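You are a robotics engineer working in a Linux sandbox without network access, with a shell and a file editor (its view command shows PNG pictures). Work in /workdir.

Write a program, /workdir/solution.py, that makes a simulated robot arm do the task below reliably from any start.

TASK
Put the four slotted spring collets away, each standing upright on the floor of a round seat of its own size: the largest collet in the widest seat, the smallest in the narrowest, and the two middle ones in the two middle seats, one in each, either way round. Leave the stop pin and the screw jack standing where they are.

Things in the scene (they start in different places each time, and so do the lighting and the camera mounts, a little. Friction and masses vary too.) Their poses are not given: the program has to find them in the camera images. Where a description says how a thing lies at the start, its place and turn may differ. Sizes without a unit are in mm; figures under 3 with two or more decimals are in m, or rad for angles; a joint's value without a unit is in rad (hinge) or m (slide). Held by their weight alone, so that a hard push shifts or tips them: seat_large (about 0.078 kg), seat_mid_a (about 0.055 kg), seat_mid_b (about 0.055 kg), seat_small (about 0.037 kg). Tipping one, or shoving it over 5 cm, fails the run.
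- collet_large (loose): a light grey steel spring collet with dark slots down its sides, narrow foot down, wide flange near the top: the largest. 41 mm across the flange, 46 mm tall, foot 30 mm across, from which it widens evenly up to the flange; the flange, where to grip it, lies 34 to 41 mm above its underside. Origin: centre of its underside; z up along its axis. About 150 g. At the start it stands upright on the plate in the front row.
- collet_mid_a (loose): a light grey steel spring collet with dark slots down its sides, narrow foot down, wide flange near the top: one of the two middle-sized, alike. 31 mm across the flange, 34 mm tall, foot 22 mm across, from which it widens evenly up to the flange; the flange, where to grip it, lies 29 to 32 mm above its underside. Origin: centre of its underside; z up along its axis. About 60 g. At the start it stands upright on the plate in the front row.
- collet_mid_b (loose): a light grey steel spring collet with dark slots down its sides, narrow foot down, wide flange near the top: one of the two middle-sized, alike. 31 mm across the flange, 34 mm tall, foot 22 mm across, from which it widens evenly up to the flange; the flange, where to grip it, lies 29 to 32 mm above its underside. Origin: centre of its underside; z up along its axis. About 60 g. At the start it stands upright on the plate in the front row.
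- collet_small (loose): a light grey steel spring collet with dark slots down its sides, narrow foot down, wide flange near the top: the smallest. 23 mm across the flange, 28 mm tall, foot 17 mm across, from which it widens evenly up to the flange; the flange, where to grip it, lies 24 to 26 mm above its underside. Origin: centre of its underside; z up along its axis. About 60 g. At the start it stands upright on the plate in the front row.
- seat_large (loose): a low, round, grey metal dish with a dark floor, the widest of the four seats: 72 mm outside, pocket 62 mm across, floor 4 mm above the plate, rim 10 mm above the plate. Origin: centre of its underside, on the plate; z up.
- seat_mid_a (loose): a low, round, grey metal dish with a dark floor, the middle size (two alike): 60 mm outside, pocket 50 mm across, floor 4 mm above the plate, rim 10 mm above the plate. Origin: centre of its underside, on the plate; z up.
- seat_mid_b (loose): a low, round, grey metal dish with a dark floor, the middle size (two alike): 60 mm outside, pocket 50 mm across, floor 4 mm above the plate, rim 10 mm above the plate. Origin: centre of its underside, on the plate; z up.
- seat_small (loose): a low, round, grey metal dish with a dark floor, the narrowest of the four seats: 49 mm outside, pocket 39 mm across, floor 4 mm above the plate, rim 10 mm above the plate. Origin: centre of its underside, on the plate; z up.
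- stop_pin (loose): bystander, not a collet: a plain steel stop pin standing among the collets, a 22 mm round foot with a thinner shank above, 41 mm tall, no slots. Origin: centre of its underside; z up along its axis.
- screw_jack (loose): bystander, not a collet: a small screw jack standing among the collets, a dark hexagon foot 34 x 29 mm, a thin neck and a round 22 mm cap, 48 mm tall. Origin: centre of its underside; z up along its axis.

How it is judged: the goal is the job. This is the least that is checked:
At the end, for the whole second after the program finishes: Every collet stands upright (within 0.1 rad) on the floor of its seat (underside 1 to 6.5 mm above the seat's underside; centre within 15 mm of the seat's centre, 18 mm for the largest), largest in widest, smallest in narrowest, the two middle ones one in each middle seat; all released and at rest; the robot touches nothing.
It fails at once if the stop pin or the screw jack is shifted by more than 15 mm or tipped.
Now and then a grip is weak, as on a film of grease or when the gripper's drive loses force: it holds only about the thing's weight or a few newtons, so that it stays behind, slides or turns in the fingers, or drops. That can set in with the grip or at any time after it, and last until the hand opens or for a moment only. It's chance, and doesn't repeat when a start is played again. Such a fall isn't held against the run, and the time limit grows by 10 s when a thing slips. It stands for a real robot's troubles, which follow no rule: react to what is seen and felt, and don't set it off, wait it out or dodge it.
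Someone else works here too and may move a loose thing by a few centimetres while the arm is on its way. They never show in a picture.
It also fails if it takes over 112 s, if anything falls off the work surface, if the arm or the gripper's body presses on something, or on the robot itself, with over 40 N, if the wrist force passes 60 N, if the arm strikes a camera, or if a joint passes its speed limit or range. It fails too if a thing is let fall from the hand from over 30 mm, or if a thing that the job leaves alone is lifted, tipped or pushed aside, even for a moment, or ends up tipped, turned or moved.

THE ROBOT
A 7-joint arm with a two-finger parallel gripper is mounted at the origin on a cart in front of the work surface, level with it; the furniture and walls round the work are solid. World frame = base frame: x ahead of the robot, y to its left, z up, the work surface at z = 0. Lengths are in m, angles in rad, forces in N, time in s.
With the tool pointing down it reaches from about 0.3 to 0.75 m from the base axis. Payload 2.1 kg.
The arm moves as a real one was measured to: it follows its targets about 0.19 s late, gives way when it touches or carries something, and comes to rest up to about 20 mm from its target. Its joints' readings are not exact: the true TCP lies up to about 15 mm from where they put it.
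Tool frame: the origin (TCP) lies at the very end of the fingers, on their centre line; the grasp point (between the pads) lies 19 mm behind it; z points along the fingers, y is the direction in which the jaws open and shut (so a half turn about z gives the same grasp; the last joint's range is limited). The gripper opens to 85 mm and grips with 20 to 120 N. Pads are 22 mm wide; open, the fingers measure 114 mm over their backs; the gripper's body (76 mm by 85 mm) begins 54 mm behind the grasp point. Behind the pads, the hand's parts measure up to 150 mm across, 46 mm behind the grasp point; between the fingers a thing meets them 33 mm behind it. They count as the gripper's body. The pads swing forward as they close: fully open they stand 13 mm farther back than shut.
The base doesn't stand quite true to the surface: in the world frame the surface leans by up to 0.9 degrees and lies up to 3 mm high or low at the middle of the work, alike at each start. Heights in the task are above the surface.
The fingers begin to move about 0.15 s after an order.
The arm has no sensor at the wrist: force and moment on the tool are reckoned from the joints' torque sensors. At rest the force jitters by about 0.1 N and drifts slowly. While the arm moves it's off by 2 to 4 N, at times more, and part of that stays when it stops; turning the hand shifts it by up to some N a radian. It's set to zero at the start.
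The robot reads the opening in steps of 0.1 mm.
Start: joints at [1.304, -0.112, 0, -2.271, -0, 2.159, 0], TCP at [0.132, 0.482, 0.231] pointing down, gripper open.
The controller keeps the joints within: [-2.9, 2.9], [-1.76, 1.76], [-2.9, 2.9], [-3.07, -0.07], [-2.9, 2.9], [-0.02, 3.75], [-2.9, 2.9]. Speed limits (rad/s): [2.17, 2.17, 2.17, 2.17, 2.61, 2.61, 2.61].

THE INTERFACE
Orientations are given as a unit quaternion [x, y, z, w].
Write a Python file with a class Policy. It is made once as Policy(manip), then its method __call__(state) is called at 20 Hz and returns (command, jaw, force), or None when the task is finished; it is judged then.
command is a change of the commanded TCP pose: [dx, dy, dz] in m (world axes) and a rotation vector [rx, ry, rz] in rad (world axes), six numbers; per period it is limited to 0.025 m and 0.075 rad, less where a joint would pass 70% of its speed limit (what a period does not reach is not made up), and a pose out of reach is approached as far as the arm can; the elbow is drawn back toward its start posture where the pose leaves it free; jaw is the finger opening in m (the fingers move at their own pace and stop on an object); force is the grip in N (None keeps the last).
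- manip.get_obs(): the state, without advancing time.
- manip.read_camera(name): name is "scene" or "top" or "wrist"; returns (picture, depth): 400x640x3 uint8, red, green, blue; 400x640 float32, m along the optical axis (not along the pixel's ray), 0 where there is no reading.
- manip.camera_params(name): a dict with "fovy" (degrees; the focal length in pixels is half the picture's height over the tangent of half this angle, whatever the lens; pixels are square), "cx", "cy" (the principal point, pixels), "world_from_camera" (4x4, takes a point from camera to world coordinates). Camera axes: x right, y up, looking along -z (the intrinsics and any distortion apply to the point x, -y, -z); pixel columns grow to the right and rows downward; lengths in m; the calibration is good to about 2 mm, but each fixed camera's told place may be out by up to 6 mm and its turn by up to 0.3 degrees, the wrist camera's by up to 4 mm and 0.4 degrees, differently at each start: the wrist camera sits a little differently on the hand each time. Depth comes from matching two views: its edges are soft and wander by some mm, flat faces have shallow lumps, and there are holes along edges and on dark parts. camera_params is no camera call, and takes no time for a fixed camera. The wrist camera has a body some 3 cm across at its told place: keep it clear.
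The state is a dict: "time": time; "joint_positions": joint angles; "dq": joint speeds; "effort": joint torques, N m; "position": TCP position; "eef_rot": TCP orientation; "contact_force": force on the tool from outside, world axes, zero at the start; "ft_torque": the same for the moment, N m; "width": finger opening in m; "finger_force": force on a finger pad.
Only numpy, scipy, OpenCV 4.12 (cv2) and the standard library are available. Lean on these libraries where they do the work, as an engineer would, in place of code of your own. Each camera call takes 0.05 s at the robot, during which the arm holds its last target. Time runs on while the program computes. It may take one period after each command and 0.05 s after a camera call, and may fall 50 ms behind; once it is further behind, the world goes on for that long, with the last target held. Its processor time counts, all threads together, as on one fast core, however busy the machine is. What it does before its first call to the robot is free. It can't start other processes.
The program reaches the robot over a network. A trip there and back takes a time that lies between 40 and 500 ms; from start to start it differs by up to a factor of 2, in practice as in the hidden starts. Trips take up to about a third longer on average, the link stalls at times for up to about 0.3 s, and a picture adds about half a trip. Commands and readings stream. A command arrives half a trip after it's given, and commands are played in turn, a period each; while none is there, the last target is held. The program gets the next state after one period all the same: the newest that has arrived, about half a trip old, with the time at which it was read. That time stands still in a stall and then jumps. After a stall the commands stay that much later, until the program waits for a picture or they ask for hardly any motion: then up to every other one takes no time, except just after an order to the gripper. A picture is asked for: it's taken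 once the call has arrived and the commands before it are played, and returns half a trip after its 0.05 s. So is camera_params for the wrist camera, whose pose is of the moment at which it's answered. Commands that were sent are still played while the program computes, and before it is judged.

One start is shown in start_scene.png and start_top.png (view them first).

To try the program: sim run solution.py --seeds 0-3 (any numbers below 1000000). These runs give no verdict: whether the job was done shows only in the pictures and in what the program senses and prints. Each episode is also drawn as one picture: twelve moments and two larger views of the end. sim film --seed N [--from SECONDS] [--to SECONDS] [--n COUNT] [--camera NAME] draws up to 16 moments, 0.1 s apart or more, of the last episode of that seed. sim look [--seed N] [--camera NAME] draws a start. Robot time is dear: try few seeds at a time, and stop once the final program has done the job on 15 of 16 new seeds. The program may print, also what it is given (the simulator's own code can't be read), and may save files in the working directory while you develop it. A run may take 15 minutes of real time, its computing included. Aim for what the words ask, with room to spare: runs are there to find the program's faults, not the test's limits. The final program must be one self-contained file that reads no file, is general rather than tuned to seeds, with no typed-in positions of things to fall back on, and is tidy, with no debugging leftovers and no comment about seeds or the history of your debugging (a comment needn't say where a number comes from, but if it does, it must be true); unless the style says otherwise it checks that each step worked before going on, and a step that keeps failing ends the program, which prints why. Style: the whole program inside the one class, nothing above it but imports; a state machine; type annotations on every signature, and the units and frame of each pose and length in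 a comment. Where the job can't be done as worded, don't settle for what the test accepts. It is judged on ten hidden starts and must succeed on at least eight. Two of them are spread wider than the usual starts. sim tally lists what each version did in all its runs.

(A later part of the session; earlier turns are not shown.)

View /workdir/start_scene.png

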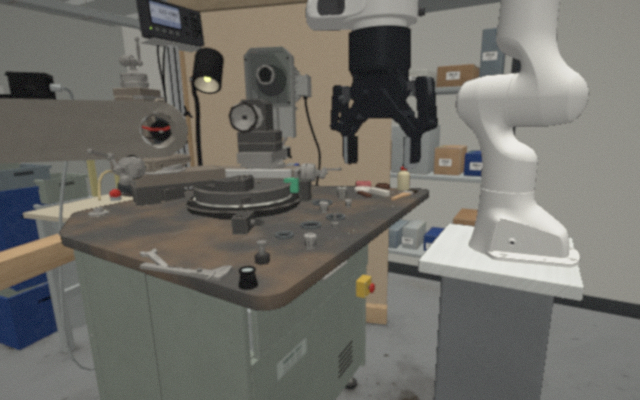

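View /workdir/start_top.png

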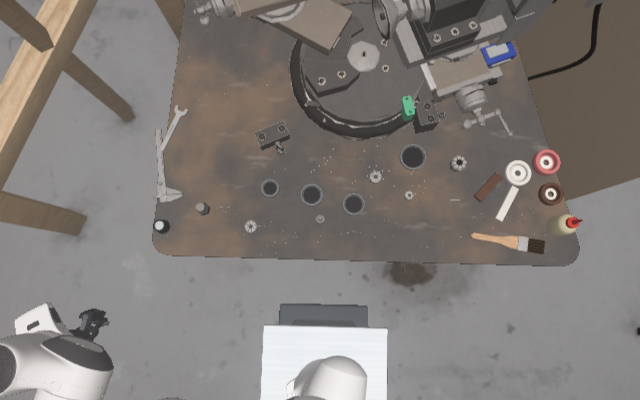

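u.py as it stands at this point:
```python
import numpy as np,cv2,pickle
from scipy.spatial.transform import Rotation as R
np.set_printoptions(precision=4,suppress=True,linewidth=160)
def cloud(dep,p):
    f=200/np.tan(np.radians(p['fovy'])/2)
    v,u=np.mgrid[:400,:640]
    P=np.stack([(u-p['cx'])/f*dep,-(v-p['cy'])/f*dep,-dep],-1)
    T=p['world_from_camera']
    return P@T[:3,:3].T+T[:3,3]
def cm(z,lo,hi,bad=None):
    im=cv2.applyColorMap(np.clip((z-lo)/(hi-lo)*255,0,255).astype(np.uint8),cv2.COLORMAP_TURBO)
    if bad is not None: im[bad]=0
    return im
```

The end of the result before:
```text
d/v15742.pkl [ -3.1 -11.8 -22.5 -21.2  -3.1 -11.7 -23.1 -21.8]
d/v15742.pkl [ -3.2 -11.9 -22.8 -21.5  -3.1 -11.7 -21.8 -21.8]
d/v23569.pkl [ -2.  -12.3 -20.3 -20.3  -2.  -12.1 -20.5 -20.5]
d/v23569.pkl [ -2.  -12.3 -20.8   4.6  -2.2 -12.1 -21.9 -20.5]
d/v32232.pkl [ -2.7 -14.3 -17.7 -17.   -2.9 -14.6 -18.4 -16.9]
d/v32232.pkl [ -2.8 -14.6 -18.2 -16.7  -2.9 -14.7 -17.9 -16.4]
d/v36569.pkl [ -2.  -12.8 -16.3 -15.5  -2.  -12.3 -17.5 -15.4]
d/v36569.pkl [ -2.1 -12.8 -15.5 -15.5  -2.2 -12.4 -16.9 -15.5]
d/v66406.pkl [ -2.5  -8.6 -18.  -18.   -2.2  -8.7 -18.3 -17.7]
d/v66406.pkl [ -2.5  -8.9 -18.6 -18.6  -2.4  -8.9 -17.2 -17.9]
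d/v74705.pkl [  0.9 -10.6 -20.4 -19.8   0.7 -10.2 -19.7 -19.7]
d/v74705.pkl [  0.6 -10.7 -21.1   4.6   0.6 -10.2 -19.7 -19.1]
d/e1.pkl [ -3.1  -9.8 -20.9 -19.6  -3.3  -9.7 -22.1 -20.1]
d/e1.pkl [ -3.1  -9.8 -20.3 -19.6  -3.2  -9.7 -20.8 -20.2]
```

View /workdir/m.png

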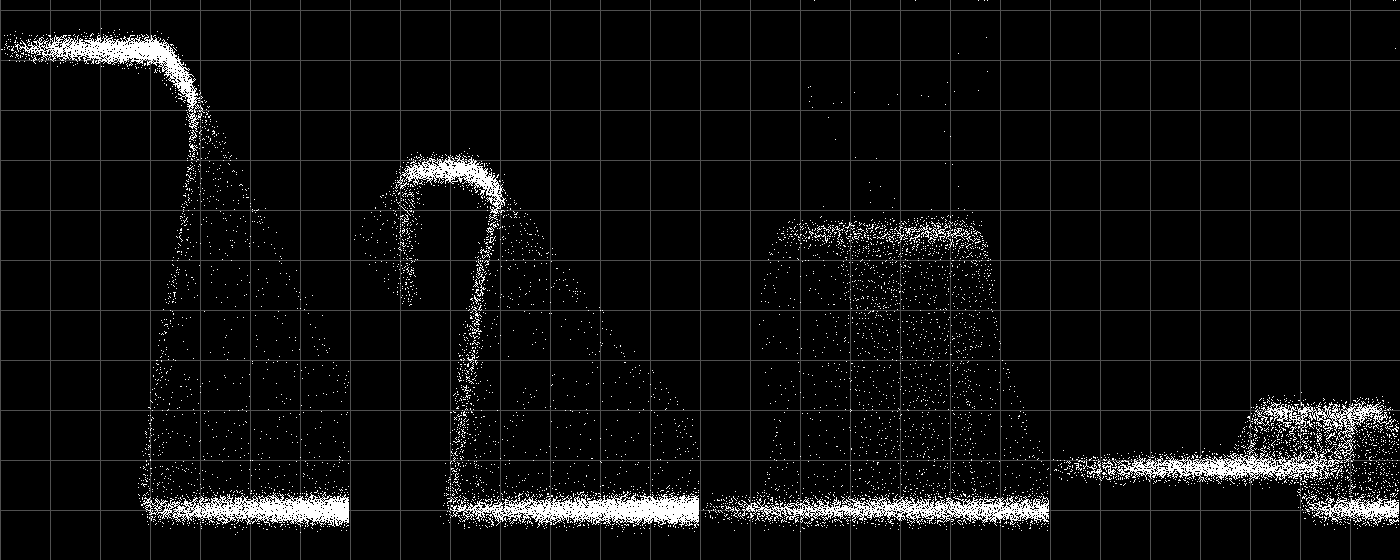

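```bash
cd /workdir; cat > solution.py <<'E'
from __future__ import annotations

from collections import Counter
from dataclasses import dataclass
from enum import Enum, auto
from typing import Any, Generator, NamedTuple

import cv2
import numpy as np
from scipy.optimize import least_squares
from scipy.spatial.transform import Rotation


class Policy:
    """Stands four collets in their seats, guided by the wrist camera.

    Lengths are in m, angles in rad, forces in N and times in s. The frames are:
      world: the robot's base frame, as its joint readings give it;
      plate: the world frame levelled on the plate as last seen, so z is height above it;
      tool:  origin at the TCP, z along the fingers, y along the jaws' travel.
    A pose is a 4x4 matrix. Each state is a generator that yields one command a period
    and returns the next state.
    """

    class Step(Enum):
        CALIBRATE = auto()
        SURVEY = auto()
        CHOOSE = auto()
        APPROACH = auto()
        STRADDLE = auto()
        GRIP = auto()
        CARRY = auto()
        LOWER = auto()
        RELEASE = auto()
        VERIFY = auto()
        BACK_OFF = auto()
        DONE = auto()

    class Size(NamedTuple):
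        """A collet and its seat: radii, and heights above the collet's underside, in m."""
        name: str
        count: int
        foot: float
        flange: float
        crown: float
        flange_low: float
        flange_high: float
        height: float
        pocket: float
        outside: float

        @property
        def waist(self) -> float:
            """Height of the middle of the flange above the underside, m."""
            return (self.flange_low + self.flange_high) / 2

    @dataclass(eq=False)
    class Collet:
        size: Policy.Size
        centre: np.ndarray  # middle of the flange, m, plate frame (tool frame while held)
        axis: np.ndarray  # unit vector from foot to top, same frame

    @dataclass(eq=False)
    class Seat:
        size: Policy.Size
        centre: np.ndarray  # x, y, m, plate frame
        misfit: float  # rms height error of the match, m

    class View(NamedTuple):
        """The usable pixels of one wrist picture, without the hand."""
        points: np.ndarray  # n x 3, m, plate frame
        grey: np.ndarray  # n brightness values
        between: np.ndarray  # m x 3, m, tool frame: what lies between the pads

    class Stuck(Exception):
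        """A step keeps failing, or the job cannot be finished."""

    SIZES = (  # m, see Size
        Size("large", 1, 0.015, 0.0205, 0.0165, 0.034, 0.041, 0.046, 0.031, 0.036),
        Size("middle", 2, 0.011, 0.0155, 0.013, 0.029, 0.032, 0.034, 0.025, 0.030),
        Size("small", 1, 0.0085, 0.0115, 0.0095, 0.024, 0.026, 0.028, 0.0195, 0.0245),
    )
    FLOOR = 0.004  # m, a seat's floor, plate frame
    RIM = 0.010  # m, a seat's rim, plate frame
    ABOVE_RIM = 0.014  # m, plate frame: anything higher is not part of a seat
    TALLEST = 0.050  # m, plate frame: the tallest loose thing, a seated large collet

    PAD_HALF = 0.011  # m, tool x
    PAD_CORNER = -0.0187  # m, tool z: visible end of a fully open pad
    FULL_OPENING = 0.085  # m
    JAW_GAP = 0.013  # m, tool y: room between each open pad and the flange
    GRIP_FORCE = 50.0  # N
    PUSH_LIMIT = 18.0  # N, upward force that stops a descent

    PERIOD = 0.05  # s
    TIME_LIMIT = 112.0  # s
    SURVEY_TIME = 12.0  # s, to be left for the closing survey
    FAST, CARRYING, SLOW = 0.5, 0.3, 0.11  # m/s, peak speeds
    TURN_RATE = 1.25  # rad/s, peak
    MAX_TRIES = 4

    # TCP viewpoints, m, plate frame; those after the first two only if something is missing.
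    STATIONS = ((0.46, 0.2, 0.29), (0.46, -0.2, 0.29), (0.52, -0.3, 0.26),
                (0.41, -0.1, 0.26), (0.53, 0.03, 0.26), (0.52, 0.3, 0.26), (0.41, 0.2, 0.26))
    MAP_ORIGIN = np.array([0.28, -0.66])  # m, plate frame: corner of the height map
    MAP_SHAPE = (320, 640)  # cells along x and y
    CELL = 0.002  # m
    UP = np.array([0.0, 0.0, 1.0])

    def __init__(self, manip: Any) -> None:
        cv2.setNumThreads(1)
        self.manip = manip
        self.state: dict[str, Any] = {}
        self.target = np.eye(4)  # commanded TCP pose, world frame
        self.mount = np.eye(4)  # wrist camera pose, tool frame
        self.plate = np.eye(4)  # plate frame's pose, world frame
        self.rays = np.empty(0)  # wrist pixels at a depth of 1 m, camera frame
        self.heights = np.zeros(self.MAP_SHAPE, np.float32)  # obstacle map, m, plate frame
        self.jaw = self.FULL_OPENING  # commanded opening, m
        self.collets: list[Policy.Collet] = []
        self.seats: list[Policy.Seat] = []
        self.fixtures: list[np.ndarray] = []  # x, y of things to leave alone, m, plate frame
        self.collet: Policy.Collet | None = None  # the one being put away
        self.seat: Policy.Seat | None = None  # where it goes
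        self.held: Policy.Collet | None = None  # the same collet in the tool frame
        self.goal = np.eye(4)  # TCP pose at which to grip or to release, plate frame
        self.surveyed = False  # nothing has been touched since the last survey
        self.failures: Counter[tuple[str, str]] = Counter()
        self.machine = self._run()

    def __call__(self, state: dict[str, Any]) -> tuple[np.ndarray, float, float] | None:
        self.state = state
        command = next(self.machine, None)
        return None if command is None else (command, self.jaw, self.GRIP_FORCE)

    # ------------------------------------------------------------------ state machine

    def _run(self) -> Generator[np.ndarray, None, None]:
        step = self.Step.CALIBRATE
        try:
            while step is not self.Step.DONE:
                step = yield from getattr(self, f"_{step.name.lower()}")()
            self._say("finished: every collet was seen upright in its seat")
        except self.Stuck as reason:
            self._say(f"giving up in {step.name}: {reason}")
        yield from self._wait(0.2)

    def _retry(self, reason: str, step: Policy.Step) -> Policy.Step:
        """Counts a failure and goes on to `step`, unless it has happened too often."""
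        subject = f"{self.collet.size.name} collet" if self.collet else "survey"
        self.failures[subject, reason] += 1
        if self.failures[subject, reason] >= self.MAX_TRIES:
            raise self.Stuck(f"{subject}: {reason}, {self.MAX_TRIES} times")
        self._say(f"{subject}: {reason}")
        return step

    def _say(self, text: str) -> None:
        print(f"{self.state['time']:5.1f} s  {text}")

    def _calibrate(self) -> Generator[np.ndarray, None, Policy.Step]:
        """Maps the tall machinery, and corrects the wrist camera's told place by the pads."""
        self.target = self._tcp_in_world()
        top = self.manip.camera_params("top")
        depth = self.manip.read_camera("top")[1]
        points = self._apply(top["world_from_camera"], self._rays(top) * depth[..., None])
        self._update_map(points[(depth > 0) & (points[..., 2] > 2 * self.TALLEST)])

        wrist = self.manip.camera_params("wrist")
        self.rays = self._rays(wrist)
        self.mount = np.linalg.inv(self.target) @ wrist["world_from_camera"]
        while (error := self._mount_error(self.manip.read_camera("wrist")[1])) is None:
            self._retry("the pads are not seen", self.Step.CALIBRATE)
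            yield from self._wait(0.1)
        self.mount[:3, 3] -= error
        return self.Step.SURVEY

    def _survey(self) -> Generator[np.ndarray, None, Policy.Step]:
        """Finds all collets and seats afresh, from high above."""
        first = not self.collets
        self.collet, self.collets, self.seats = None, [], []
        self.jaw = self.FULL_OPENING
        here = self._commanded()[:3, 3]
        usual = sorted(self.STATIONS[:2], key=lambda s: np.linalg.norm(here - s))
        others: list[np.ndarray] = []
        for index, station in enumerate([*usual, *self.STATIONS[2:]]):
            yield from self._move(self._pose(station, self._facing(0.0)), self.FAST)
            view = yield from self._look(sharp=False)
            upright, rest = self._find_collets(view)
            others += rest
            self._merge(self.collets, upright)
            self._merge(self.seats, self._find_seats(view))
            if index == 0:
                continue
            if not first:
                self._add_toppled(others)
            self.seats.sort(key=lambda seat: seat.misfit)
            self.seats = [seat for size in self.SIZES
                          for seat in [s for s in self.seats if s.size == size][:size.count]]
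            if not self._missing(self.collets) and not self._missing(self.seats):
                if first:
                    self.fixtures = [blob[:, :2].mean(axis=0) for blob in others]
                self.surveyed = True
                return self.Step.CHOOSE
        raise self.Stuck(f"cannot find collets {[s.name for s in self._missing(self.collets)]}"
                         f" and seats {[s.name for s in self._missing(self.seats)]}")

    def _choose(self) -> Generator[np.ndarray, None, Policy.Step]:
        """Takes the collet and free seat with the shortest way, or ends the job."""
        yield from ()
        here = self._commanded()[:2, 3]
        loose = [c for c in self.collets if not any(self._seated(c, s) for s in self.seats)]
        if not loose:
            late = self.state["time"] > self.TIME_LIMIT - self.SURVEY_TIME
            return self.Step.DONE if self.surveyed or late else self.Step.SURVEY
        jobs = [(c, s) for c in loose for s in self.seats if s.size == c.size and not any(
            np.linalg.norm(other.centre[:2] - s.centre) < s.size.outside
            for other in self.collets if other is not c)]
        if not jobs:
            raise self.Stuck("the seats that are left are blocked")
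        self.collet, self.seat = min(jobs, key=lambda job: (
            np.linalg.norm(job[0].centre[:2] - here)
            + 2 * np.linalg.norm(job[0].centre[:2] - job[1].centre)))
        self.surveyed = False
        return self.Step.APPROACH

    def _approach(self) -> Generator[np.ndarray, None, Policy.Step]:
        """Hovers over the collet and finds it again, in case it has been moved."""
        self.jaw = self._opening()
        planned = self._plan_grip()
        yield from self._travel(planned, self.TALLEST + 0.02, self.FAST)
        view = yield from self._look()
        if not self._track_collet(view):
            return self._retry("not where it was last seen", self.Step.SURVEY)
        self.goal = self._plan_grip()
        shift, turn = self._difference(planned, self.goal)
        if np.linalg.norm(shift[:2]) > 0.015 or np.linalg.norm(turn) > 0.3:
            return self._retry("has moved, aiming again", self.Step.APPROACH)
        return self.Step.STRADDLE

    def _straddle(self) -> Generator[np.ndarray, None, Policy.Step]:
        """Lowers the open fingers round the flange and centres them on it."""
        for _ in range(self.MAX_TRIES + 1):
            if not (yield from self._descend(self.goal)):
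                return self._retry("the fingers met something", self.Step.BACK_OFF)
            view = yield from self._look()
            before = self.collet.centre
            if not self._track_collet(view) or np.linalg.norm(self.collet.centre - before) > 0.01:
                return self._retry("not between the fingers", self.Step.BACK_OFF)
            self.goal[:3, 3] += self.collet.centre - before
            tcp = self._tcp()
            error = (self.goal[:3, 3] - tcp[:3, 3]) @ tcp[:3, :3]  # m, tool frame
            if np.all(np.abs(error) < (0.004, 0.0025, 0.003)):
                return self.Step.GRIP
        return self._retry("the fingers will not centre", self.Step.BACK_OFF)

    def _grip(self) -> Generator[np.ndarray, None, Policy.Step]:
        """Closes the fingers and checks that they stopped on the flange."""
        self.held = self._transformed(self.collet, np.linalg.inv(self._tcp()))
        self.held.centre[1] = 0.0
        self.jaw = 0.0
        yield from self._await_fingers(2 * self.collet.size.flange + 0.003)
        if not self._holding():
            return self._retry("the fingers did not stop on the flange", self.Step.BACK_OFF)
        self._erase(self.collet)
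        return self.Step.CARRY

    def _carry(self) -> Generator[np.ndarray, None, Policy.Step]:
        """Brings the collet over its seat, and looks at both."""
        planned = self._plan_release()
        yield from self._travel(planned, self.RIM + 0.02, self.CARRYING)
        view = (yield from self._look()) if self._holding() else None
        if view is None or not self._track_held(view):
            return self._retry("slipped out of the fingers", self.Step.BACK_OFF)
        if not self._track_seat(view):
            self.goal = planned
            return self._retry("its seat is not seen", self.Step.CARRY)
        self.goal = self._plan_release()
        shift, turn = self._difference(planned, self.goal)
        if np.linalg.norm(shift[:2]) > 0.015 or np.linalg.norm(turn) > 0.3:
            return self._retry("it or its seat has moved, aiming again", self.Step.CARRY)
        return self.Step.LOWER

    def _lower(self) -> Generator[np.ndarray, None, Policy.Step]:
        """Sets the foot on the seat's floor, and looks before letting go."""
        for _ in range(self.MAX_TRIES):
            yield from self._descend(self.goal)
            view = yield from self._look()
            if not self._track_held(view):
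                return self._retry("slipped out of the fingers", self.Step.BACK_OFF)
            self._track_seat(view)
            self.collet.centre = self._apply(self._tcp(), self.held.centre)
            self.collet.axis = self._tcp()[:3, :3] @ self.held.axis
            size = self.collet.size
            foot = self.collet.centre - size.waist * self.collet.axis  # m, plate frame
            if np.linalg.norm(foot[:2] - self.seat.centre) > 0.008 or self.collet.axis[2] < 0.96:
                return self._retry("not square in its seat", self.Step.CARRY)
            gap = self._lowest(self.collet) - self.FLOOR  # m
            if gap < 0.0015:
                return self.Step.RELEASE
            self.goal = self._raised(self._tcp(), -gap - 0.001)
        return self._retry("does not reach the floor of its seat", self.Step.CARRY)

    def _release(self) -> Generator[np.ndarray, None, Policy.Step]:
        """Opens the fingers and draws them back."""
        if not (yield from self._let_go()):
            return self._retry("the fingers do not open", self.Step.RELEASE)
        yield from self._withdraw()
        return self.Step.VERIFY

    def _verify(self) -> Generator[np.ndarray, None, Policy.Step]:
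        """Checks that the collet stayed upright in its seat."""
        view = yield from self._look(sharp=False)
        if not self._track_collet(view):
            return self._retry("not seen after its release", self.Step.SURVEY)
        self._track_seat(view)
        if not self._seated(self.collet, self.seat):
            return self._retry("not seated after its release", self.Step.CHOOSE)
        offset = np.linalg.norm(self.collet.centre[:2] - self.seat.centre)  # m
        self._say(f"{self.collet.size.name} collet seated, {1000 * offset:.1f} mm off centre")
        return self.Step.CHOOSE

    def _back_off(self) -> Generator[np.ndarray, None, Policy.Step]:
        """Frees the hand after a failure, and looks whether the collet is still at hand."""
        yield from self._let_go()
        yield from self._withdraw()
        view = yield from self._look()
        return self.Step.CHOOSE if self._track_collet(view) else self.Step.SURVEY

    # ------------------------------------------------------------------------- motion

    def _wait(self, duration: float) -> Generator[np.ndarray, None, None]:
        for _ in range(round(duration / self.PERIOD)):
            yield np.zeros(6)

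    def _path(self, goal: np.ndarray, speed: float) -> Generator[np.ndarray, None, None]:
        """Minimum-jerk commands to `goal` (TCP pose, world frame) at a peak `speed` (m/s)."""
        shift, turn = self._difference(self.target, goal)
        length, angle = np.linalg.norm(shift), np.linalg.norm(turn)
        duration = max(1.875 * length / speed, 1.875 * angle / self.TURN_RATE,
                       2.2 * np.sqrt(length), 0.2)
        t = np.linspace(0.0, 1.0, int(np.ceil(duration / self.PERIOD)) + 1)
        for share in np.diff(t ** 3 * (10 - 15 * t + 6 * t * t)):
            self.target[:3, 3] += share * shift
            self.target[:3, :3] = (Rotation.from_rotvec(share * turn).as_matrix()
                                   @ self.target[:3, :3])
            yield share * np.concatenate([shift, turn])

    def _move(self, goal: np.ndarray, speed: float) -> Generator[np.ndarray, None, None]:
        """Moves to `goal` (TCP pose, plate frame); stops if a held collet is lost."""
        for command in self._path(self.plate @ goal, speed):
            yield command
            if self.held is not None and not self._holding():
                return

    def _travel(self, goal: np.ndarray, least: float,
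                speed: float) -> Generator[np.ndarray, None, None]:
        """Rises, then moves over `goal` (TCP pose, plate frame), above all that is on the way.

        The fingertips, or the held collet, stay at least `least` (m) above the plate.
        """
        start = self._commanded()
        cells = self._obstacles()
        way = goal[:2, 3] - start[:2, 3]
        along = np.clip((cells[:, :2] - start[:2, 3]) @ way / max(way @ way, 1e-9), 0, 1)
        beside = np.linalg.norm(cells[:, :2] - start[:2, 3] - along[:, None] * way, axis=1)
        height = max(least, cells[beside < 0.07, 2].max(initial=0.0) + 0.018)  # m, plate frame
        if self.held is not None:
            height += max(goal[2, 3] - self.FLOOR, 0.012)
        if start[2, 3] < height - 0.008:
            yield from self._move(self._raised(start, height - start[2, 3]), 1.5 * self.SLOW)
        if self.held is None or self._holding():
            yield from self._move(self._raised(goal, height - goal[2, 3]), speed)

    def _descend(self, goal: np.ndarray) -> Generator[np.ndarray, None, bool]:
        """Moves from rest to `goal` (TCP pose, plate frame); False if something resists.

        The arm rests short of its target, so the target moves by what is left to go.
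        """
        shift, turn = self._difference(self._tcp_in_world(), self.plate @ goal)
        aim = self._pose(self.target[:3, 3] + shift,
                         Rotation.from_rotvec(turn).as_matrix() @ self.target[:3, :3])
        free = self.state["contact_force"][2]
        for command in self._path(aim, self.SLOW):
            yield command
            if self.state["contact_force"][2] - free > self.PUSH_LIMIT:
                return False
        return True

    def _withdraw(self) -> Generator[np.ndarray, None, None]:
        """Lifts the empty hand straight up, clear of all loose things."""
        start = self._commanded()
        rise = max(self.TALLEST + 0.025 - start[2, 3], 0.0)  # m
        yield from self._move(self._raised(start, rise), 2 * self.SLOW)

    def _await_fingers(self, width: float) -> Generator[np.ndarray, None, bool]:
        """Waits until the fingers have passed `width` (m) as ordered and come to rest."""
        sense = np.sign(self.jaw - width)
        for _ in range(round(2.5 / self.PERIOD)):
            last = self.state
            yield np.zeros(6)
            if (sense * (self.state["width"] - width) > 0 and self.state["time"] > last["time"]
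                    and abs(self.state["width"] - last["width"]) < 0.0003):
                return True
        return False

    def _let_go(self) -> Generator[np.ndarray, None, bool]:
        self.held = None
        self.jaw = self._opening()
        return (yield from self._await_fingers(self.jaw - 0.005))

    def _opening(self) -> float:
        """The opening (m) with which the fingers pass round the present collet."""
        return 2 * (self.collet.size.flange + self.JAW_GAP)

    def _holding(self) -> bool:
        return -0.006 < self.state["width"] - 2 * self.collet.size.flange < 0.004

    # ----------------------------------------------------------------------- planning

    def _plan_grip(self) -> np.ndarray:
        """The TCP pose (plate frame) that grips the flange with most room for the hand."""
        collet = self.collet
        if collet.axis[2] > 0.96:
            reach = min(0.019, collet.size.waist - self.ABOVE_RIM)  # m, flange to TCP
            options = [self._pose(collet.centre - reach * self.UP, self._facing(yaw))
                       for yaw in self._yaws(collet.centre)]
        else:
            options = self._toppled_grips()
        return self._roomiest(options, collet.centre[:2], collet.size.flange + 0.008)

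    def _toppled_grips(self) -> list[np.ndarray]:
        """TCP poses (plate frame) across a toppled collet's flange, leaning over its top.

        The lean takes up part of the turn that stands the collet up; the hand leans the
        other way when it lets go.
        """
        collet = self.collet
        tilt = np.arccos(collet.axis[2])
        if tilt > 2.0:
            raise self.Stuck(f"the {collet.size.name} collet is upside down")
        heading = np.arctan2(collet.axis[1], collet.axis[0])
        radial = np.arctan2(collet.centre[1], collet.centre[0])
        options = []
        # The camera is on the tool's -x side: the hand leans less toward it than away from it.
        for yaw, lean in ((heading + np.pi, -0.35 * tilt), (heading, 0.5 * tilt)):
            if np.cos(yaw - radial) < np.cos(2.2):
                continue
            turn = self._facing(yaw, lean)
            on_pad = np.array([0.003 * np.sign(lean), 0.0, -0.012])  # flange, m, tool frame
            pose = self._pose(collet.centre - turn @ on_pad, turn)
            corner = pose[2, 3] - self.PAD_HALF * abs(np.sin(lean))  # m, plate frame
            pose[:3, 3] -= turn[:, 2] * max(0.001 - corner, 0.0) / np.cos(lean)
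            options.append(pose)
        return options

    def _plan_release(self) -> np.ndarray:
        """The TCP pose (plate frame) that stands the held collet in the middle of its seat."""
        lean = np.arctan2(-self.held.axis[0], -self.held.axis[2])
        lean = np.clip(lean, -0.7, 0.95) if abs(lean) > 0.1 else 0.0
        yaws = self._yaws(self.seat.centre)
        if abs(lean) > 0.3:  # only a sideways lean suits the arm's joints
            radial = np.arctan2(self.seat.centre[1], self.seat.centre[0])
            yaws = radial + np.radians([-110, -90, -70, 70, 90, 110])
        foot = self.held.centre - self.held.size.waist * self.held.axis  # m, tool frame
        spot = np.append(self.seat.centre, self.FLOOR)  # m, plate frame
        turns = [self._facing(yaw, lean) for yaw in yaws]
        options = [self._pose(spot - turn @ foot, turn) for turn in turns]
        return self._roomiest(options, self.seat.centre, self.seat.size.outside + 0.005)

    def _yaws(self, spot: np.ndarray) -> np.ndarray:
        """Yaws (plate frame) that keep the camera on the robot's side of `spot` (m)."""
        yaws = np.radians(np.arange(-150, 151, 15))
        return yaws[np.abs(yaws - np.arctan2(spot[1], spot[0])) < np.radians(100)]

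    def _roomiest(self, options: list[np.ndarray], spot: np.ndarray, radius: float) -> np.ndarray:
        """Of TCP poses (plate frame), the one that crowds the mapped obstacles least.

        What lies within `radius` (m) of `spot` (x, y, m, plate frame) is the job itself.
        """
        cells = self._obstacles()
        distance = np.linalg.norm(cells[:, :2] - spot, axis=1)
        cells = cells[(distance > radius) & (distance < 0.35)]
        cells = cells[cells[:, 2] > 0.25 * (np.linalg.norm(cells[:, :2] - spot, axis=1) - 0.08)]
        pad = self._opening() / 2
        # The hand as boxes that run back along the tool: middle x, half x, half y, front z (m).
        boxes = np.array([(0, 0.012, pad + 0.009, 0.0), (0, 0.014, pad + 0.016, -0.012),
                          (0, 0.02, pad + 0.035, -0.04), (0, 0.04, 0.075, -0.062),
                          (-0.06, 0.045, 0.045, -0.115), (0, 0.1, 0.1, -0.2)])
        now = self._commanded()

        def cost(pose: np.ndarray) -> float:
            x, y, z = self._apply(np.linalg.inv(pose), cells).T[..., None]
            room = np.maximum(np.maximum(np.abs(x - boxes[:, 0]) - boxes[:, 1],
                                         np.abs(y) - boxes[:, 2]), z - boxes[:, 3]).min(axis=1)
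            margin = np.where(cells[:, 2] > self.ABOVE_RIM, 0.025, 0.008)  # m
            crowding = np.sum(np.clip(1 - room / margin, 0, 2) ** 2)
            turning = np.linalg.norm(self._difference(now, pose)[1])
            return 0.2 * crowding + turning + 0.5 * (1 - pose[0, 0])

        return min(options, key=cost)

    def _seated(self, collet: Policy.Collet, seat: Policy.Seat) -> bool:
        return bool(collet.size == seat.size and collet.axis[2] > 0.996
                    and np.linalg.norm(collet.centre[:2] - seat.centre) < 0.011
                    and abs(collet.centre[2] - collet.size.waist - self.FLOOR) < 0.0025)

    def _missing(self, things: list[Any]) -> list[Policy.Size]:
        return [size for size in self.SIZES if sum(t.size == size for t in things) < size.count]

    @staticmethod
    def _merge(known: list[Any], seen: list[Any]) -> None:
        """Adds newly seen collets or seats, leaving out second sightings of the same ones."""
        for thing in seen:
            if all(np.linalg.norm(thing.centre[:2] - k.centre[:2]) > 0.025 for k in known):
                known.append(thing)

    # --------------------------------------------------------------------- perception

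    def _mount_error(self, depth: np.ndarray) -> np.ndarray | None:
        """How far (m, tool frame) the open pads appear from where they are."""
        points = self._apply(self.mount, self.rays * depth[..., None])
        x, y, z = np.moveaxis(points, -1, 0)
        near = (depth > 0) & (depth < 0.2)
        pads = near & (z > -0.045) & (z < -0.025)
        eye = self.mount[:3, 3]
        rays = self._apply(self.mount, self.rays) - eye
        errors = []
        for side in (-1, 1):
            inner = side * self.state["width"] / 2
            face = pads & (np.abs(y - inner) < 0.007) & (np.abs(x) < 0.004)
            if face.sum() < 30:
                return None
            face_y = np.median(y[face])
            edge = pads & (np.abs(side * (y - face_y) - 0.0045) < 0.0015)
            if edge.sum() < 30:
                return None
            edge_x = np.median(x[edge])
            # Along the pad's near edge, the share of pixels that hit the pad gives its end.
            hits = eye + rays * ((edge_x - eye[0]) / rays[..., :1])
            strip = ((depth > 0) & (np.abs(side * (hits[..., 1] - face_y) - 0.0035) < 0.0025)
                     & (hits[..., 2] > -0.03) & (hits[..., 2] < 0.005))
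            end_z = np.quantile(hits[strip][:, 2], near[strip].mean())
            errors.append((edge_x + self.PAD_HALF, face_y - inner, end_z - self.PAD_CORNER))
        return np.clip(np.mean(errors, axis=0), -0.005, 0.005)

    def _look(self, sharp: bool = True) -> Generator[np.ndarray, None, Policy.View]:
        """Takes a wrist picture once the arm is at rest (if not `sharp`: nearly at rest)."""
        yield from self._wait(0.45 if sharp else 0.35)
        for _ in range(self.MAX_TRIES):
            picture, depth = self.manip.read_camera("wrist")
            self.state = self.manip.get_obs()
            if np.abs(self.state["dq"]).max() < (0.04 if sharp else 0.15):
                break
            yield from self._wait(0.1)
        return self._digest(picture, depth)

    def _digest(self, picture: np.ndarray, depth: np.ndarray) -> Policy.View:
        """Turns a wrist picture into points; levels the plate frame and updates the map."""
        in_tool = self._apply(self.mount, self.rays * depth[..., None])
        x, y, z = np.moveaxis(in_tool, -1, 0)
        pad = self.state["width"] / 2
        fingers = (z < 0.002) & (np.abs(y) > pad - 0.002) & (np.abs(y) < 0.09) & (np.abs(x) < 0.02)
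        hand = (depth > 0) & (fingers | (z < -0.05))
        hand = cv2.dilate(hand.astype(np.uint8), np.ones((9, 9), np.uint8)) > 0
        filled = np.where(depth > 0, depth, cv2.medianBlur(depth, 3))
        jump = cv2.morphologyEx(filled, cv2.MORPH_GRADIENT, np.ones((3, 3), np.uint8))
        usable = (depth > 0) & ~hand & (jump < 0.002 + 0.016 * depth)
        between = usable & (np.abs(y) < pad) & (np.abs(x) < 0.045) & (z < 0.045)

        in_world = self._apply(self._tcp_in_world(), in_tool[usable])
        self._level(in_world[::37].astype(float))
        points = self._apply(np.linalg.inv(self.plate), in_world)
        keep = points[:, 2] > -0.01
        view = self.View(points[keep], cv2.cvtColor(picture, cv2.COLOR_RGB2GRAY)[usable][keep],
                         in_tool[between & (self._apply(self._tcp(), in_tool)[..., 2] > 0.006)])
        self._update_map(view.points[~between[usable][keep]] if self.held else view.points)
        return view

    def _level(self, points: np.ndarray) -> None:
        """Fits the plate frame to the plate among `points` (m, world frame)."""
        under = self._tcp_in_world()[:2, 3]
        points = points[np.abs(points[:, 2]) < 0.035]
        if len(points) < 300:
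            raise self.Stuck("the plate is not in view")
        basis = np.column_stack([points[:, :2] - under, np.ones(len(points))])
        plane = np.array([0.0, 0.0, np.median(points[:, 2])])
        for band in (0.01, 0.006, 0.004, 0.003, 0.002, 0.002):  # m
            on = np.abs(basis @ plane - points[:, 2]) < band
            plane = np.linalg.lstsq(basis[on], points[on, 2], rcond=None)[0]
        turn = Rotation.from_rotvec([plane[1], -plane[0], 0.0]).as_matrix()
        self.plate = self._pose(np.append(under, plane[2]) - turn @ np.append(under, 0.0), turn)

    def _cells(self, points: np.ndarray) -> np.ndarray:
        """Flat map indices of `points` (m, plate frame); those outside fall on the border."""
        cells = np.floor((points[:, :2] - self.MAP_ORIGIN) / self.CELL).astype(int)
        return np.ravel_multi_index(tuple(cells.T), self.MAP_SHAPE, mode="clip")

    def _mean_heights(self, points: np.ndarray) -> tuple[np.ndarray, np.ndarray]:
        """Mean height (m) of `points` (plate frame) in each map cell, and the cells seen."""
        cells, total = self._cells(points), self.heights.size
        count = np.bincount(cells, minlength=total).reshape(self.MAP_SHAPE)
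        height = np.bincount(cells, points[:, 2], total).reshape(self.MAP_SHAPE)
        return (height / np.maximum(count, 1)).astype(np.float32), count > 0

    def _update_map(self, points: np.ndarray) -> None:
        height, seen = self._mean_heights(points)
        self.heights[1:-1, 1:-1] = np.where(seen, height, self.heights)[1:-1, 1:-1]

    def _obstacles(self) -> np.ndarray:
        """Tops of the occupied map cells, n x 3, m, plate frame."""
        occupied = self.heights > 0.006
        return np.column_stack([self.MAP_ORIGIN + (np.argwhere(occupied) + 0.5) * self.CELL,
                                self.heights[occupied]])

    def _erase(self, collet: Policy.Collet) -> None:
        """Takes a collet that is no longer there off the map."""
        for along in np.linspace(0.0, collet.size.waist, 4):
            spot = (collet.centre - along * collet.axis)[:2]
            row, column = ((spot - self.MAP_ORIGIN) / self.CELL).astype(int).tolist()
            cv2.circle(self.heights, (column, row), int(collet.size.flange / self.CELL) + 5, 0, -1)

    def _find_collets(self, view: Policy.View) -> tuple[list[Policy.Collet], list[np.ndarray]]:
        """The upright collets, and the points (m, plate frame) of other things of such size."""
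        tall = view.points[:, 2] > self.ABOVE_RIM
        points, grey = view.points[tall], view.grey[tall]
        cells = self._cells(points)
        mask = np.zeros(self.MAP_SHAPE, np.uint8)
        mask.flat[cells] = 1
        mask = cv2.morphologyEx(mask, cv2.MORPH_CLOSE, np.ones((3, 3), np.uint8))
        count, labels, stats, _ = cv2.connectedComponentsWithStats(mask)
        owner = labels.ravel()[cells]
        collets, others = [], []
        for label in range(1, count):
            if stats[label, cv2.CC_STAT_AREA] < 25 or stats[label, 2:4].max() * self.CELL > 0.11:
                continue
            mine = owner == label
            collet = self._as_upright(points[mine], grey[mine])
            if collet is None:
                others.append(points[mine])
            else:
                collets.append(collet)
        return collets, others

    def _as_upright(self, points: np.ndarray, grey: np.ndarray) -> Policy.Collet | None:
        """A blob (m, plate frame) as an upright collet: a round, level top with a dark bore."""
        peak = np.percentile(points[:, 2], 95)
        head = points[:, 2] > peak - 0.0065
        outline = cv2.convexHull(1000 * points[head, :2].astype(np.float32))  # mm
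        moments = cv2.moments(outline)
        if moments["m00"] < 150:
            return None
        middle = np.array([moments["m10"], moments["m01"]]) / moments["m00"] / 1000
        radius = np.sqrt(moments["m00"] / np.pi) / 1000
        if cv2.minEnclosingCircle(outline)[1] / 1000 > radius + 0.0035:
            return None
        size = min(self.SIZES, key=lambda s: abs(s.flange - 0.0005 - radius))
        out = np.linalg.norm(points[:, :2] - middle, axis=1) / size.flange
        face, bore = head & (out > 0.5) & (out < 0.75), out < 0.3
        if face.sum() < 15 or abs(size.flange - 0.0005 - radius) > 0.0025:
            return None
        basis = np.column_stack([points[face, :2] - middle, np.ones(face.sum())])
        *slope, top = np.linalg.lstsq(basis, points[face, 2], rcond=None)[0]
        if not -0.003 < top - size.height < self.FLOOR + 0.003 or np.hypot(*slope) > 0.13:
            return None
        if bore.sum() > 5 and np.median(grey[bore]) > np.median(grey[face]):
            return None
        return self.Collet(size, np.append(middle, top - size.height + size.waist), self.UP)

    def _fit_collet(self, points: np.ndarray, guess: Policy.Collet) -> tuple[Policy.Collet, float]:
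        """Fits a collet's surface to `points` (m, frame of `guess`); also the share that fits."""
        size = guess.size
        points = points[::max(len(points) // 350, 1)].astype(float)
        profile = np.array([(0, 0), (size.foot, 0), (size.flange - 0.001, size.flange_low),
                            (size.flange - 0.0005, size.flange_high), (size.crown, size.height),
                            (0, size.height)]) - (0, size.waist)  # radius, height, m
        edges = np.diff(profile, axis=0)
        normals = edges[:, ::-1] * (1, -1) / np.linalg.norm(edges, axis=1)[:, None]
        offsets = np.sum(normals * profile[:-1], axis=1)
        across = np.linalg.svd(guess.axis[None])[2][1:]

        def unpack(values: np.ndarray) -> Policy.Collet:
            axis = guess.axis + values[3:] @ across
            return self.Collet(size, guess.centre + 0.02 * values[:3], axis / np.linalg.norm(axis))

        def distances(values: np.ndarray) -> np.ndarray:
            collet = unpack(values)
            height = (points - collet.centre) @ collet.axis
            radius = np.linalg.norm(points - collet.centre - np.outer(height, collet.axis), axis=1)
            outer = (np.column_stack([radius, height]) @ normals.T - offsets).max(axis=1)
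            in_bore = (radius < 0.45 * size.flange) & (outer < 0)
            return 1000 * np.where(in_bore, np.maximum(outer, -0.0012), outer)  # mm

        fit = least_squares(distances, np.zeros(5), loss="soft_l1", f_scale=0.7,
                            max_nfev=20, ftol=1e-3, diff_step=1e-3)
        return unpack(fit.x), float(np.mean(np.abs(fit.fun) < 1.5))

    def _as_toppled(self, points: np.ndarray, size: Policy.Size) -> tuple[Policy.Collet, float]:
        """A blob (m, plate frame) as a collet in any attitude, and the share of it that fits."""
        peak = np.percentile(points[:, 2], 98)
        middle = points.mean(axis=0)
        spread = np.linalg.eigh(np.cov(points[:, :2].T))[1].T
        guesses = [self.Collet(size, np.append(middle[:2], peak - size.height + size.waist), self.UP)]
        for heading in (*spread, *-spread):
            centre = np.append(middle[:2] + 0.25 * size.height * heading, peak - size.flange)
            guesses.append(self.Collet(size, centre, np.append(0.99 * heading, 0.14)))
        fits = [self._fit_collet(points, guess) for guess in guesses]
        return max(((collet, share * (-0.003 < self._lowest(collet) < self.RIM))
                    for collet, share in fits), key=lambda fit: fit[1])

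    def _strays(self, blobs: list[np.ndarray]) -> list[np.ndarray]:
        """The blobs (m, plate frame) that are none of the things to be left alone."""
        return [blob for blob in blobs if all(
            np.linalg.norm(blob[:, :2].mean(axis=0) - spot) > 0.015 for spot in self.fixtures)]

    def _add_toppled(self, blobs: list[np.ndarray]) -> None:
        """Looks for the missing collets among the blobs (m, plate frame) that are not upright."""
        for size in self._missing(self.collets):
            fits = [self._as_toppled(blob, size) for blob in self._strays(blobs)]
            collet, share = max(fits, key=lambda fit: fit[1], default=(None, 0.0))
            if share > 0.8:
                self._merge(self.collets, [collet])

    def _track_collet(self, view: Policy.View) -> bool:
        """Updates the present collet from a close view; False if it is not there."""
        collet = self.collet
        upright, others = self._find_collets(view)
        seen = [c for c in upright if c.size == collet.size and all(
            np.linalg.norm(c.centre - other.centre) > 0.02
            for other in self.collets if other is not collet)]
        seen = [c for c in seen if np.linalg.norm(c.centre[:2] - collet.centre[:2]) < 0.07]
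        if not seen:
            near = [blob for blob in self._strays(others)
                    if np.linalg.norm(blob[:, :2].mean(axis=0) - collet.centre[:2]) < 0.07]
            fits = [self._as_toppled(blob, collet.size) for blob in near]
            seen = [fit for fit, share in fits if share > 0.8]
        if not seen:
            return False
        found = min(seen, key=lambda c: np.linalg.norm(c.centre - collet.centre))
        if np.linalg.norm(found.centre - collet.centre) > 0.015:
            self._erase(collet)
            self._update_map(view.points)
        collet.centre, collet.axis = found.centre, found.axis
        return True

    def _track_held(self, view: Policy.View) -> bool:
        """Updates how the collet sits in the fingers; False if it is not in them."""
        size = self.held.size
        offset = view.between - self.held.centre
        height = offset @ self.held.axis
        radius = np.linalg.norm(offset - np.outer(height, self.held.axis), axis=1)
        points = view.between[(radius < size.flange + 0.008) & (height > -0.75 * size.waist)]
        if not self._holding() or len(points) < 200:
            return False
        self.held, share = self._fit_collet(points, self.held)
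        return share > 0.5

    def _seat_profile(self, size: Policy.Size, radius: np.ndarray) -> np.ndarray:
        """A seat's height (m) at `radius` (m) from its centre, as the soft depth shows it."""
        soft = 0.0015  # m
        return np.interp(radius, (size.pocket - soft, size.pocket + soft, size.outside - soft,
                                  size.outside + soft), (self.FLOOR, self.RIM, self.RIM, 0.0))

    def _find_seats(self, view: Policy.View) -> list[Policy.Seat]:
        """Matches the seats' height profiles against the low parts of a view, best first."""
        points = view.points[view.points[:, 2] < self.ABOVE_RIM]
        height, seen = self._mean_heights(points)
        left, top, columns, rows = cv2.boundingRect(seen.astype(np.uint8))
        window = np.s_[top:top + rows, left:left + columns]
        height, seen = height[window], seen[window].astype(np.float32)
        radius = np.hypot(*np.mgrid[-22:23, -22:23]) * self.CELL

        def total(image: np.ndarray, kernel: np.ndarray) -> np.ndarray:
            return cv2.filter2D(image, -1, kernel.astype(np.float32),
                                borderType=cv2.BORDER_CONSTANT)

        found = []
        for size in self.SIZES:
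            band = (radius > size.pocket - 0.007) & (radius < size.outside + 0.006)
            rim = (radius > size.pocket) & (radius < size.outside)
            profile = band * self._seat_profile(size, radius)
            squares = (total(height * height, band) - 2 * total(height, profile)
                       + total(seen, profile * profile))
            misfit = np.sqrt(np.maximum(squares, 0) / np.maximum(total(seen, band), 1))
            misfit[total(seen, rim) < 0.3 * rim.sum()] = 1.0
            best = (misfit < 0.0022) & (misfit == cv2.erode(misfit, np.ones((15, 15), np.uint8)))
            for cell in np.argwhere(best):
                spot = self.MAP_ORIGIN + (cell + (top, left) + 0.5) * self.CELL
                found.append(self.Seat(size, spot, float(misfit[tuple(cell)])))
        seats: list[Policy.Seat] = []
        self._merge(seats, sorted(found, key=lambda seat: seat.misfit))
        return seats

    def _track_seat(self, view: Policy.View) -> bool:
        """Updates the present seat from a close view; False if it is not there."""
        seen = [s for s in self._find_seats(view) if s.size == self.seat.size
                and np.linalg.norm(s.centre - self.seat.centre) < 0.07
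                and all(np.linalg.norm(s.centre - other.centre) > 0.025
                        for other in self.seats if other is not self.seat)]
        if seen:
            self.seat.centre = seen[0].centre
        return bool(seen)

    # ----------------------------------------------------------------------- geometry

    def _tcp_in_world(self) -> np.ndarray:
        """The measured TCP pose, world frame."""
        return self._pose(self.state["position"],
                          Rotation.from_quat(self.state["eef_rot"]).as_matrix())

    def _tcp(self) -> np.ndarray:
        """The measured TCP pose, plate frame."""
        return np.linalg.inv(self.plate) @ self._tcp_in_world()

    def _commanded(self) -> np.ndarray:
        """The commanded TCP pose, plate frame."""
        return np.linalg.inv(self.plate) @ self.target

    def _transformed(self, collet: Policy.Collet, pose: np.ndarray) -> Policy.Collet:
        """`collet` in another frame, given its present frame's `pose` in that one."""
        return self.Collet(collet.size, self._apply(pose, collet.centre), pose[:3, :3] @ collet.axis)

    def _raised(self, pose: np.ndarray, rise: float) -> np.ndarray:
        """`pose` (plate frame) lifted by `rise` (m)."""
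        return self._pose(pose[:3, 3] + rise * self.UP, pose[:3, :3])

    @staticmethod
    def _lowest(collet: Policy.Collet) -> float:
        """Height (m) of the lowest point of a collet given in the plate frame."""
        size, cos = collet.size, collet.axis[2]
        sin = np.sqrt(max(1 - cos * cos, 0.0))
        rings = ((0.0, size.foot), (size.waist, size.flange), (size.height, size.crown))
        return min(collet.centre[2] + (z - size.waist) * cos - r * sin for z, r in rings)

    @staticmethod
    def _facing(yaw: float, lean: float = 0.0) -> np.ndarray:
        """Tool axes (plate frame): pointing down, x toward `yaw`, the hand leaning that way."""
        return Rotation.from_euler("ZYX", (yaw, lean, np.pi)).as_matrix()

    @staticmethod
    def _pose(position: Any, axes: np.ndarray) -> np.ndarray:
        """The pose with a `position` (m) and 3x3 `axes`, in whichever frame they share."""
        pose = np.eye(4)
        pose[:3, :3], pose[:3, 3] = axes, position
        return pose

    @staticmethod
    def _difference(start: np.ndarray, end: np.ndarray) -> tuple[np.ndarray, np.ndarray]:
        """Shift (m) and rotation vector (rad) between two poses, in the frame they share."""
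        return (end[:3, 3] - start[:3, 3],
                Rotation.from_matrix(end[:3, :3] @ start[:3, :3].T).as_rotvec())

    @staticmethod
    def _apply(pose: np.ndarray, points: np.ndarray) -> np.ndarray:
        """Takes `points` (..., 3; m) from a frame into the one its `pose` is given in."""
        if points.size == 0:
            return points
        return cv2.transform(points.reshape(1, -1, 3), pose[:3]).reshape(points.shape)

    @staticmethod
    def _rays(camera: dict[str, Any]) -> np.ndarray:
        """Each pixel's point at a depth of 1 m, camera frame."""
        focal = 200 / np.tan(np.radians(camera["fovy"]) / 2)  # pixels
        row, column = np.mgrid[:400, :640]
        return np.dstack([(column - camera["cx"]) / focal, (camera["cy"] - row) / focal,
                          -np.ones(row.shape)]).astype(np.float32)
E
cat > t1.py <<'E'
from u import *
import glob,time
from solution import Policy
for f in sorted(glob.glob('d/v*.pkl'))+['d/e1.pkl']:
    log,pics=pickle.load(open(f,'rb'))
    P=Policy(None); (im,dep),p,st=pics[0]; P.state=st; P.rays=P._rays(p); P.mount=np.linalg.inv(P._tcp_in_world())@p['world_from_camera']
    e=P._mount_error(dep); P.mount[:3,3]-=e; print(f,e*1000)
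    for (im,dep),p,st in pics[1:12]:
        P.state=st; t=time.process_time(); v=P._digest(im,dep); t1=time.process_time(); c,o=P._find_collets(v); t2=time.process_time(); s=P._find_seats(v); t3=time.process_time()
        print('  t',np.round([t1-t,t2-t1,t3-t2],3),'C',[(x.size.name,*(1000*(x.centre-[0,0,x.size.waist])).round(1).tolist()) for x in c],'O',[(1000*x.mean(0)).round().tolist() for x in o]); print('     S',[(x.size.name,*(1000*x.centre).round().tolist(),round(x.misfit*1000,2)) for x in s])
E
python3 t1.py
```

```text
d/v15742.pkl [-0.7532 -3.1005 -1.4002]
  t [0.076 0.015 0.558] C [('small', 400.6, 307.3, -0.1), ('large', 416.4, 126.2, -0.2), ('middle', 466.9, 39.2, -0.1), ('middle', 495.4, 266.3, 0.1)] O [[406.0, 426.0, 29.0], [521.0, 440.0, 17.0], [642.0, 147.0, 40.0], [664.0, -71.0, 31.0], [721.0, 53.0, 29.0]]
     S [('middle', 479.0, 193.0, 1.3), ('large', 487.0, -65.0, 1.44), ('small', 565.0, 59.0, 1.85)]
  t [0.065 0.01  0.568] C [('middle', 461.9, 32.3, -0.0)] O [[433.0, -311.0, 22.0], [437.0, -185.0, 39.0], [463.0, -462.0, 19.0], [580.0, -491.0, 15.0], [642.0, 112.0, 33.0]]
     S [('middle', 537.0, -223.0, 1.54), ('large', 483.0, -69.0, 1.59), ('small', 559.0, 55.0, 1.84)]
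d/v23569.pkl [-1.2161 -2.0428 -0.5115]
  t [0.045 0.008 0.45 ] C [('middle', 448.9, 141.4, -0.0), ('small', 473.6, 230.0, 5.4)] O [[407.0, 426.0, 29.0], [485.0, 302.0, 24.0], [643.0, 146.0, 40.0], [661.0, -73.0, 30.0], [721.0, 52.0, 30.0]]
     S [('large', 563.0, 283.0, 1.55), ('middle', 583.0, -1.0, 1.66), ('middle', 467.0, -11.0, 1.69)]
  t [0.036 0.008 0.476] C [('small', 436.8, -183.2, -0.2), ('large', 494.7, -214.3, -0.1)] O [[398.0, -235.0, 41.0], [459.0, -461.0, 19.0], [571.0, -489.0, 15.0], [643.0, 112.0, 34.0], [666.0, -350.0, 86.0], [681.0, 16.0, 26.0]]
     S [('middle', 463.0, -15.0, 1.57), ('middle', 579.0, -5.0, 1.71), ('small', 489.0, -141.0, 1.77)]
d/v32232.pkl [-3.4434 -2.7708  3.3187]
  t [0.036 0.008 0.441] C [('small', 432.5, 70.6, -0.3), ('middle', 436.7, 280.9, -0.1), ('large', 466.8, 10.5, -0.3)] O [[407.0, 426.0, 28.0], [446.0, -47.0, 23.0], [641.0, 147.0, 40.0], [657.0, -78.0, 29.0], [720.0, 52.0, 31.0]]
     S [('small', 515.0, 113.0, 1.4), ('middle', 521.0, 309.0, 1.5), ('middle', 559.0, -73.0, 1.69)]
  t [0.039 0.008 0.451] C [('small', 430.3, 62.7, -0.3), ('large', 464.3, 0.4, -0.2), ('middle', 505.3, -271.1, -0.1)] O [[427.0, -161.0, 40.0], [462.0, -463.0, 19.0], [443.0, -59.0, 22.0], [570.0, -490.0, 15.0], [642.0, 113.0, 34.0]]
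     S [('large', 597.0, -273.0, 1.57), ('small', 513.0, 109.0, 1.74), ('middle', 555.0, -75.0, 1.75)]
d/v36569.pkl [-1.5618 -1.9941  2.8856]
  t [0.044 0.01  0.511] C [('large', 420.1, 142.0, 0.0), ('small', 511.5, 53.6, -0.5)] O [[406.0, 425.0, 28.0], [445.0, 327.0, 34.0], [520.0, 439.0, 16.0], [643.0, 147.0, 40.0], [660.0, -76.0, 29.0], [722.0, 52.0, 30.0]]
     S [('small', 531.0, 117.0, 1.47), ('middle', 491.0, -49.0, 1.65), ('large', 557.0, 349.0, 1.73)]
  t [0.044 0.011 0.567] C [('middle', 414.0, -278.7, -0.1), ('middle', 502.0, -281.9, -0.1), ('small', 506.0, 44.8, -0.8)] O [[463.0, -464.0, 19.0], [496.0, -206.0, 23.0], [571.0, -491.0, 15.0], [642.0, 113.0, 35.0]]
     S [('middle', 485.0, -55.0, 1.5), ('small', 525.0, 111.0, 1.54), ('middle', 615.0, -259.0, 1.64)]
d/v66406.pkl [ 2.3396 -2.3646  1.5965]
  t [0.04  0.008 0.441] C [('middle', 397.1, 172.9, -0.1), ('middle', 406.8, 430.2, -2.4), ('large', 523.5, 39.9, -0.2)] O [[465.0, 304.0, 34.0], [642.0, 147.0, 40.0], [664.0, -72.0, 32.0], [722.0, 55.0, 29.0]]
     S [('middle', 605.0, 277.0, 1.67), ('middle', 583.0, 103.0, 1.68)]
  t [0.039 0.008 0.451] C [('middle', 361.7, -318.6, -0.0), ('large', 521.4, 30.5, -0.4), ('small', 571.6, -170.8, -0.7)] O [[464.0, -464.0, 19.0], [530.0, -237.0, 22.0], [569.0, -490.0, 14.0], [643.0, 114.0, 35.0], [681.0, 11.0, 29.0]]
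     S [('large', 463.0, -139.0, 1.34), ('small', 465.0, -281.0, 1.73), ('middle', 581.0, 101.0, 1.78)]
d/v74705.pkl [0.6012 0.8106 0.2216]
  t [0.046 0.01  0.465] C [('middle', 517.4, -18.3, -0.3), ('small', 523.2, 121.9, -0.6)] O [[406.0, 424.0, 28.0], [443.0, 306.0, 24.0], [467.0, 148.0, 36.0], [642.0, 147.0, 40.0], [662.0, -72.0, 30.0], [718.0, 50.0, 29.0]]
     S [('small', 495.0, 47.0, 1.46), ('middle', 557.0, 279.0, 1.66)]
  t [0.039 0.008 0.44 ] C [('middle', 512.9, -26.7, -0.2), ('middle', 531.7, -101.9, 0.0), ('large', 555.9, -226.2, -0.4)] O [[460.0, -459.0, 19.0], [519.0, 107.0, 23.0], [571.0, -489.0, 15.0], [641.0, 114.0, 35.0], [676.0, 3.0, 29.0], [665.0, -351.0, 87.0]]
     S [('large', 467.0, -169.0, 1.06), ('small', 491.0, 43.0, 1.5), ('middle', 471.0, -327.0, 1.65)]
d/e1.pkl [ 1.2412 -3.1831  0.0285]
  t [0.05  0.009 0.371] C [('large', 422.3, 113.5, -0.3)] O [[405.0, 428.0, 30.0], [501.0, 202.0, 32.0], [519.0, 442.0, 16.0], [589.0, 390.0, 30.0], [624.0, 174.0, 25.0]]
     S [('middle', 605.0, 269.0, 1.32), ('small', 557.0, 19.0, 1.77), ('small', 495.0, 117.0, 1.82)]
  t [0.054 0.008 0.355] C [('large', 420.6, 111.7, -0.1)] O [[498.0, 197.0, 34.0]]
     S [('small', 493.0, 117.0, 1.28), ('middle', 553.0, 15.0, 1.8)]
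  t [0.05  0.008 0.146] C [('large', 419.9, 113.1, -0.1)] O [[498.0, 195.0, 31.0]]
     S [('small', 491.0, 119.0, 0.98)]
  t [0.047 0.005 0.148] C [] O [[403.0, 431.0, 30.0], [493.0, 196.0, 20.0]]
     S [('small', 493.0, 119.0, 1.47)]
  t [0.039 0.005 0.135] C [] O [[402.0, 432.0, 29.0]]
     S []
  t [0.034 0.006 0.274] C [('large', 422.3, 106.6, -0.1)] O [[466.0, -73.0, 24.0], [501.0, 186.0, 19.0], [602.0, 126.0, 25.0], [621.0, 164.0, 19.0]]
     S [('middle', 553.0, 11.0, 1.08), ('small', 491.0, 115.0, 1.3), ('large', 567.0, -179.0, 1.39)]
  t [0.041 0.007 0.15 ] C [('large', 422.5, 107.1, -0.3)] O [[466.0, -72.0, 25.0]]
     S [('middle', 553.0, 13.0, 1.12), ('small', 491.0, 117.0, 1.22), ('middle', 567.0, -171.0, 1.74)]
  t [0.042 0.009 0.318] C [('small', 458.2, -251.3, -0.1), ('middle', 527.5, -302.9, -0.0)] O [[465.0, -82.0, 24.0], [660.0, -43.0, 29.0], [672.0, -170.0, 30.0], [677.0, -258.0, 29.0]]
     S [('large', 565.0, -181.0, 0.96), ('middle', 551.0, 9.0, 1.24)]
  t [0.06  0.01  0.184] C [('small', 458.9, -250.3, -0.1)] O [[465.0, -82.0, 25.0], [526.0, -300.0, 31.0]]
     S [('large', 565.0, -181.0, 0.95)]
  t [0.056 0.007 0.34 ] C [('small', 457.4, -250.0, -0.0), ('middle', 527.0, -301.7, -0.1)] O [[463.0, -81.0, 24.0]]
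     S [('large', 565.0, -181.0, 1.17), ('middle', 551.0, 9.0, 1.22)]
  t [0.056 0.007 0.186] C [('small', 457.0, -248.4, -0.2)] O [[462.0, -79.0, 25.0], [521.0, -291.0, 21.0]]
     S [('middle', 551.0, 11.0, 1.25), ('large', 565.0, -179.0, 1.41)]
```

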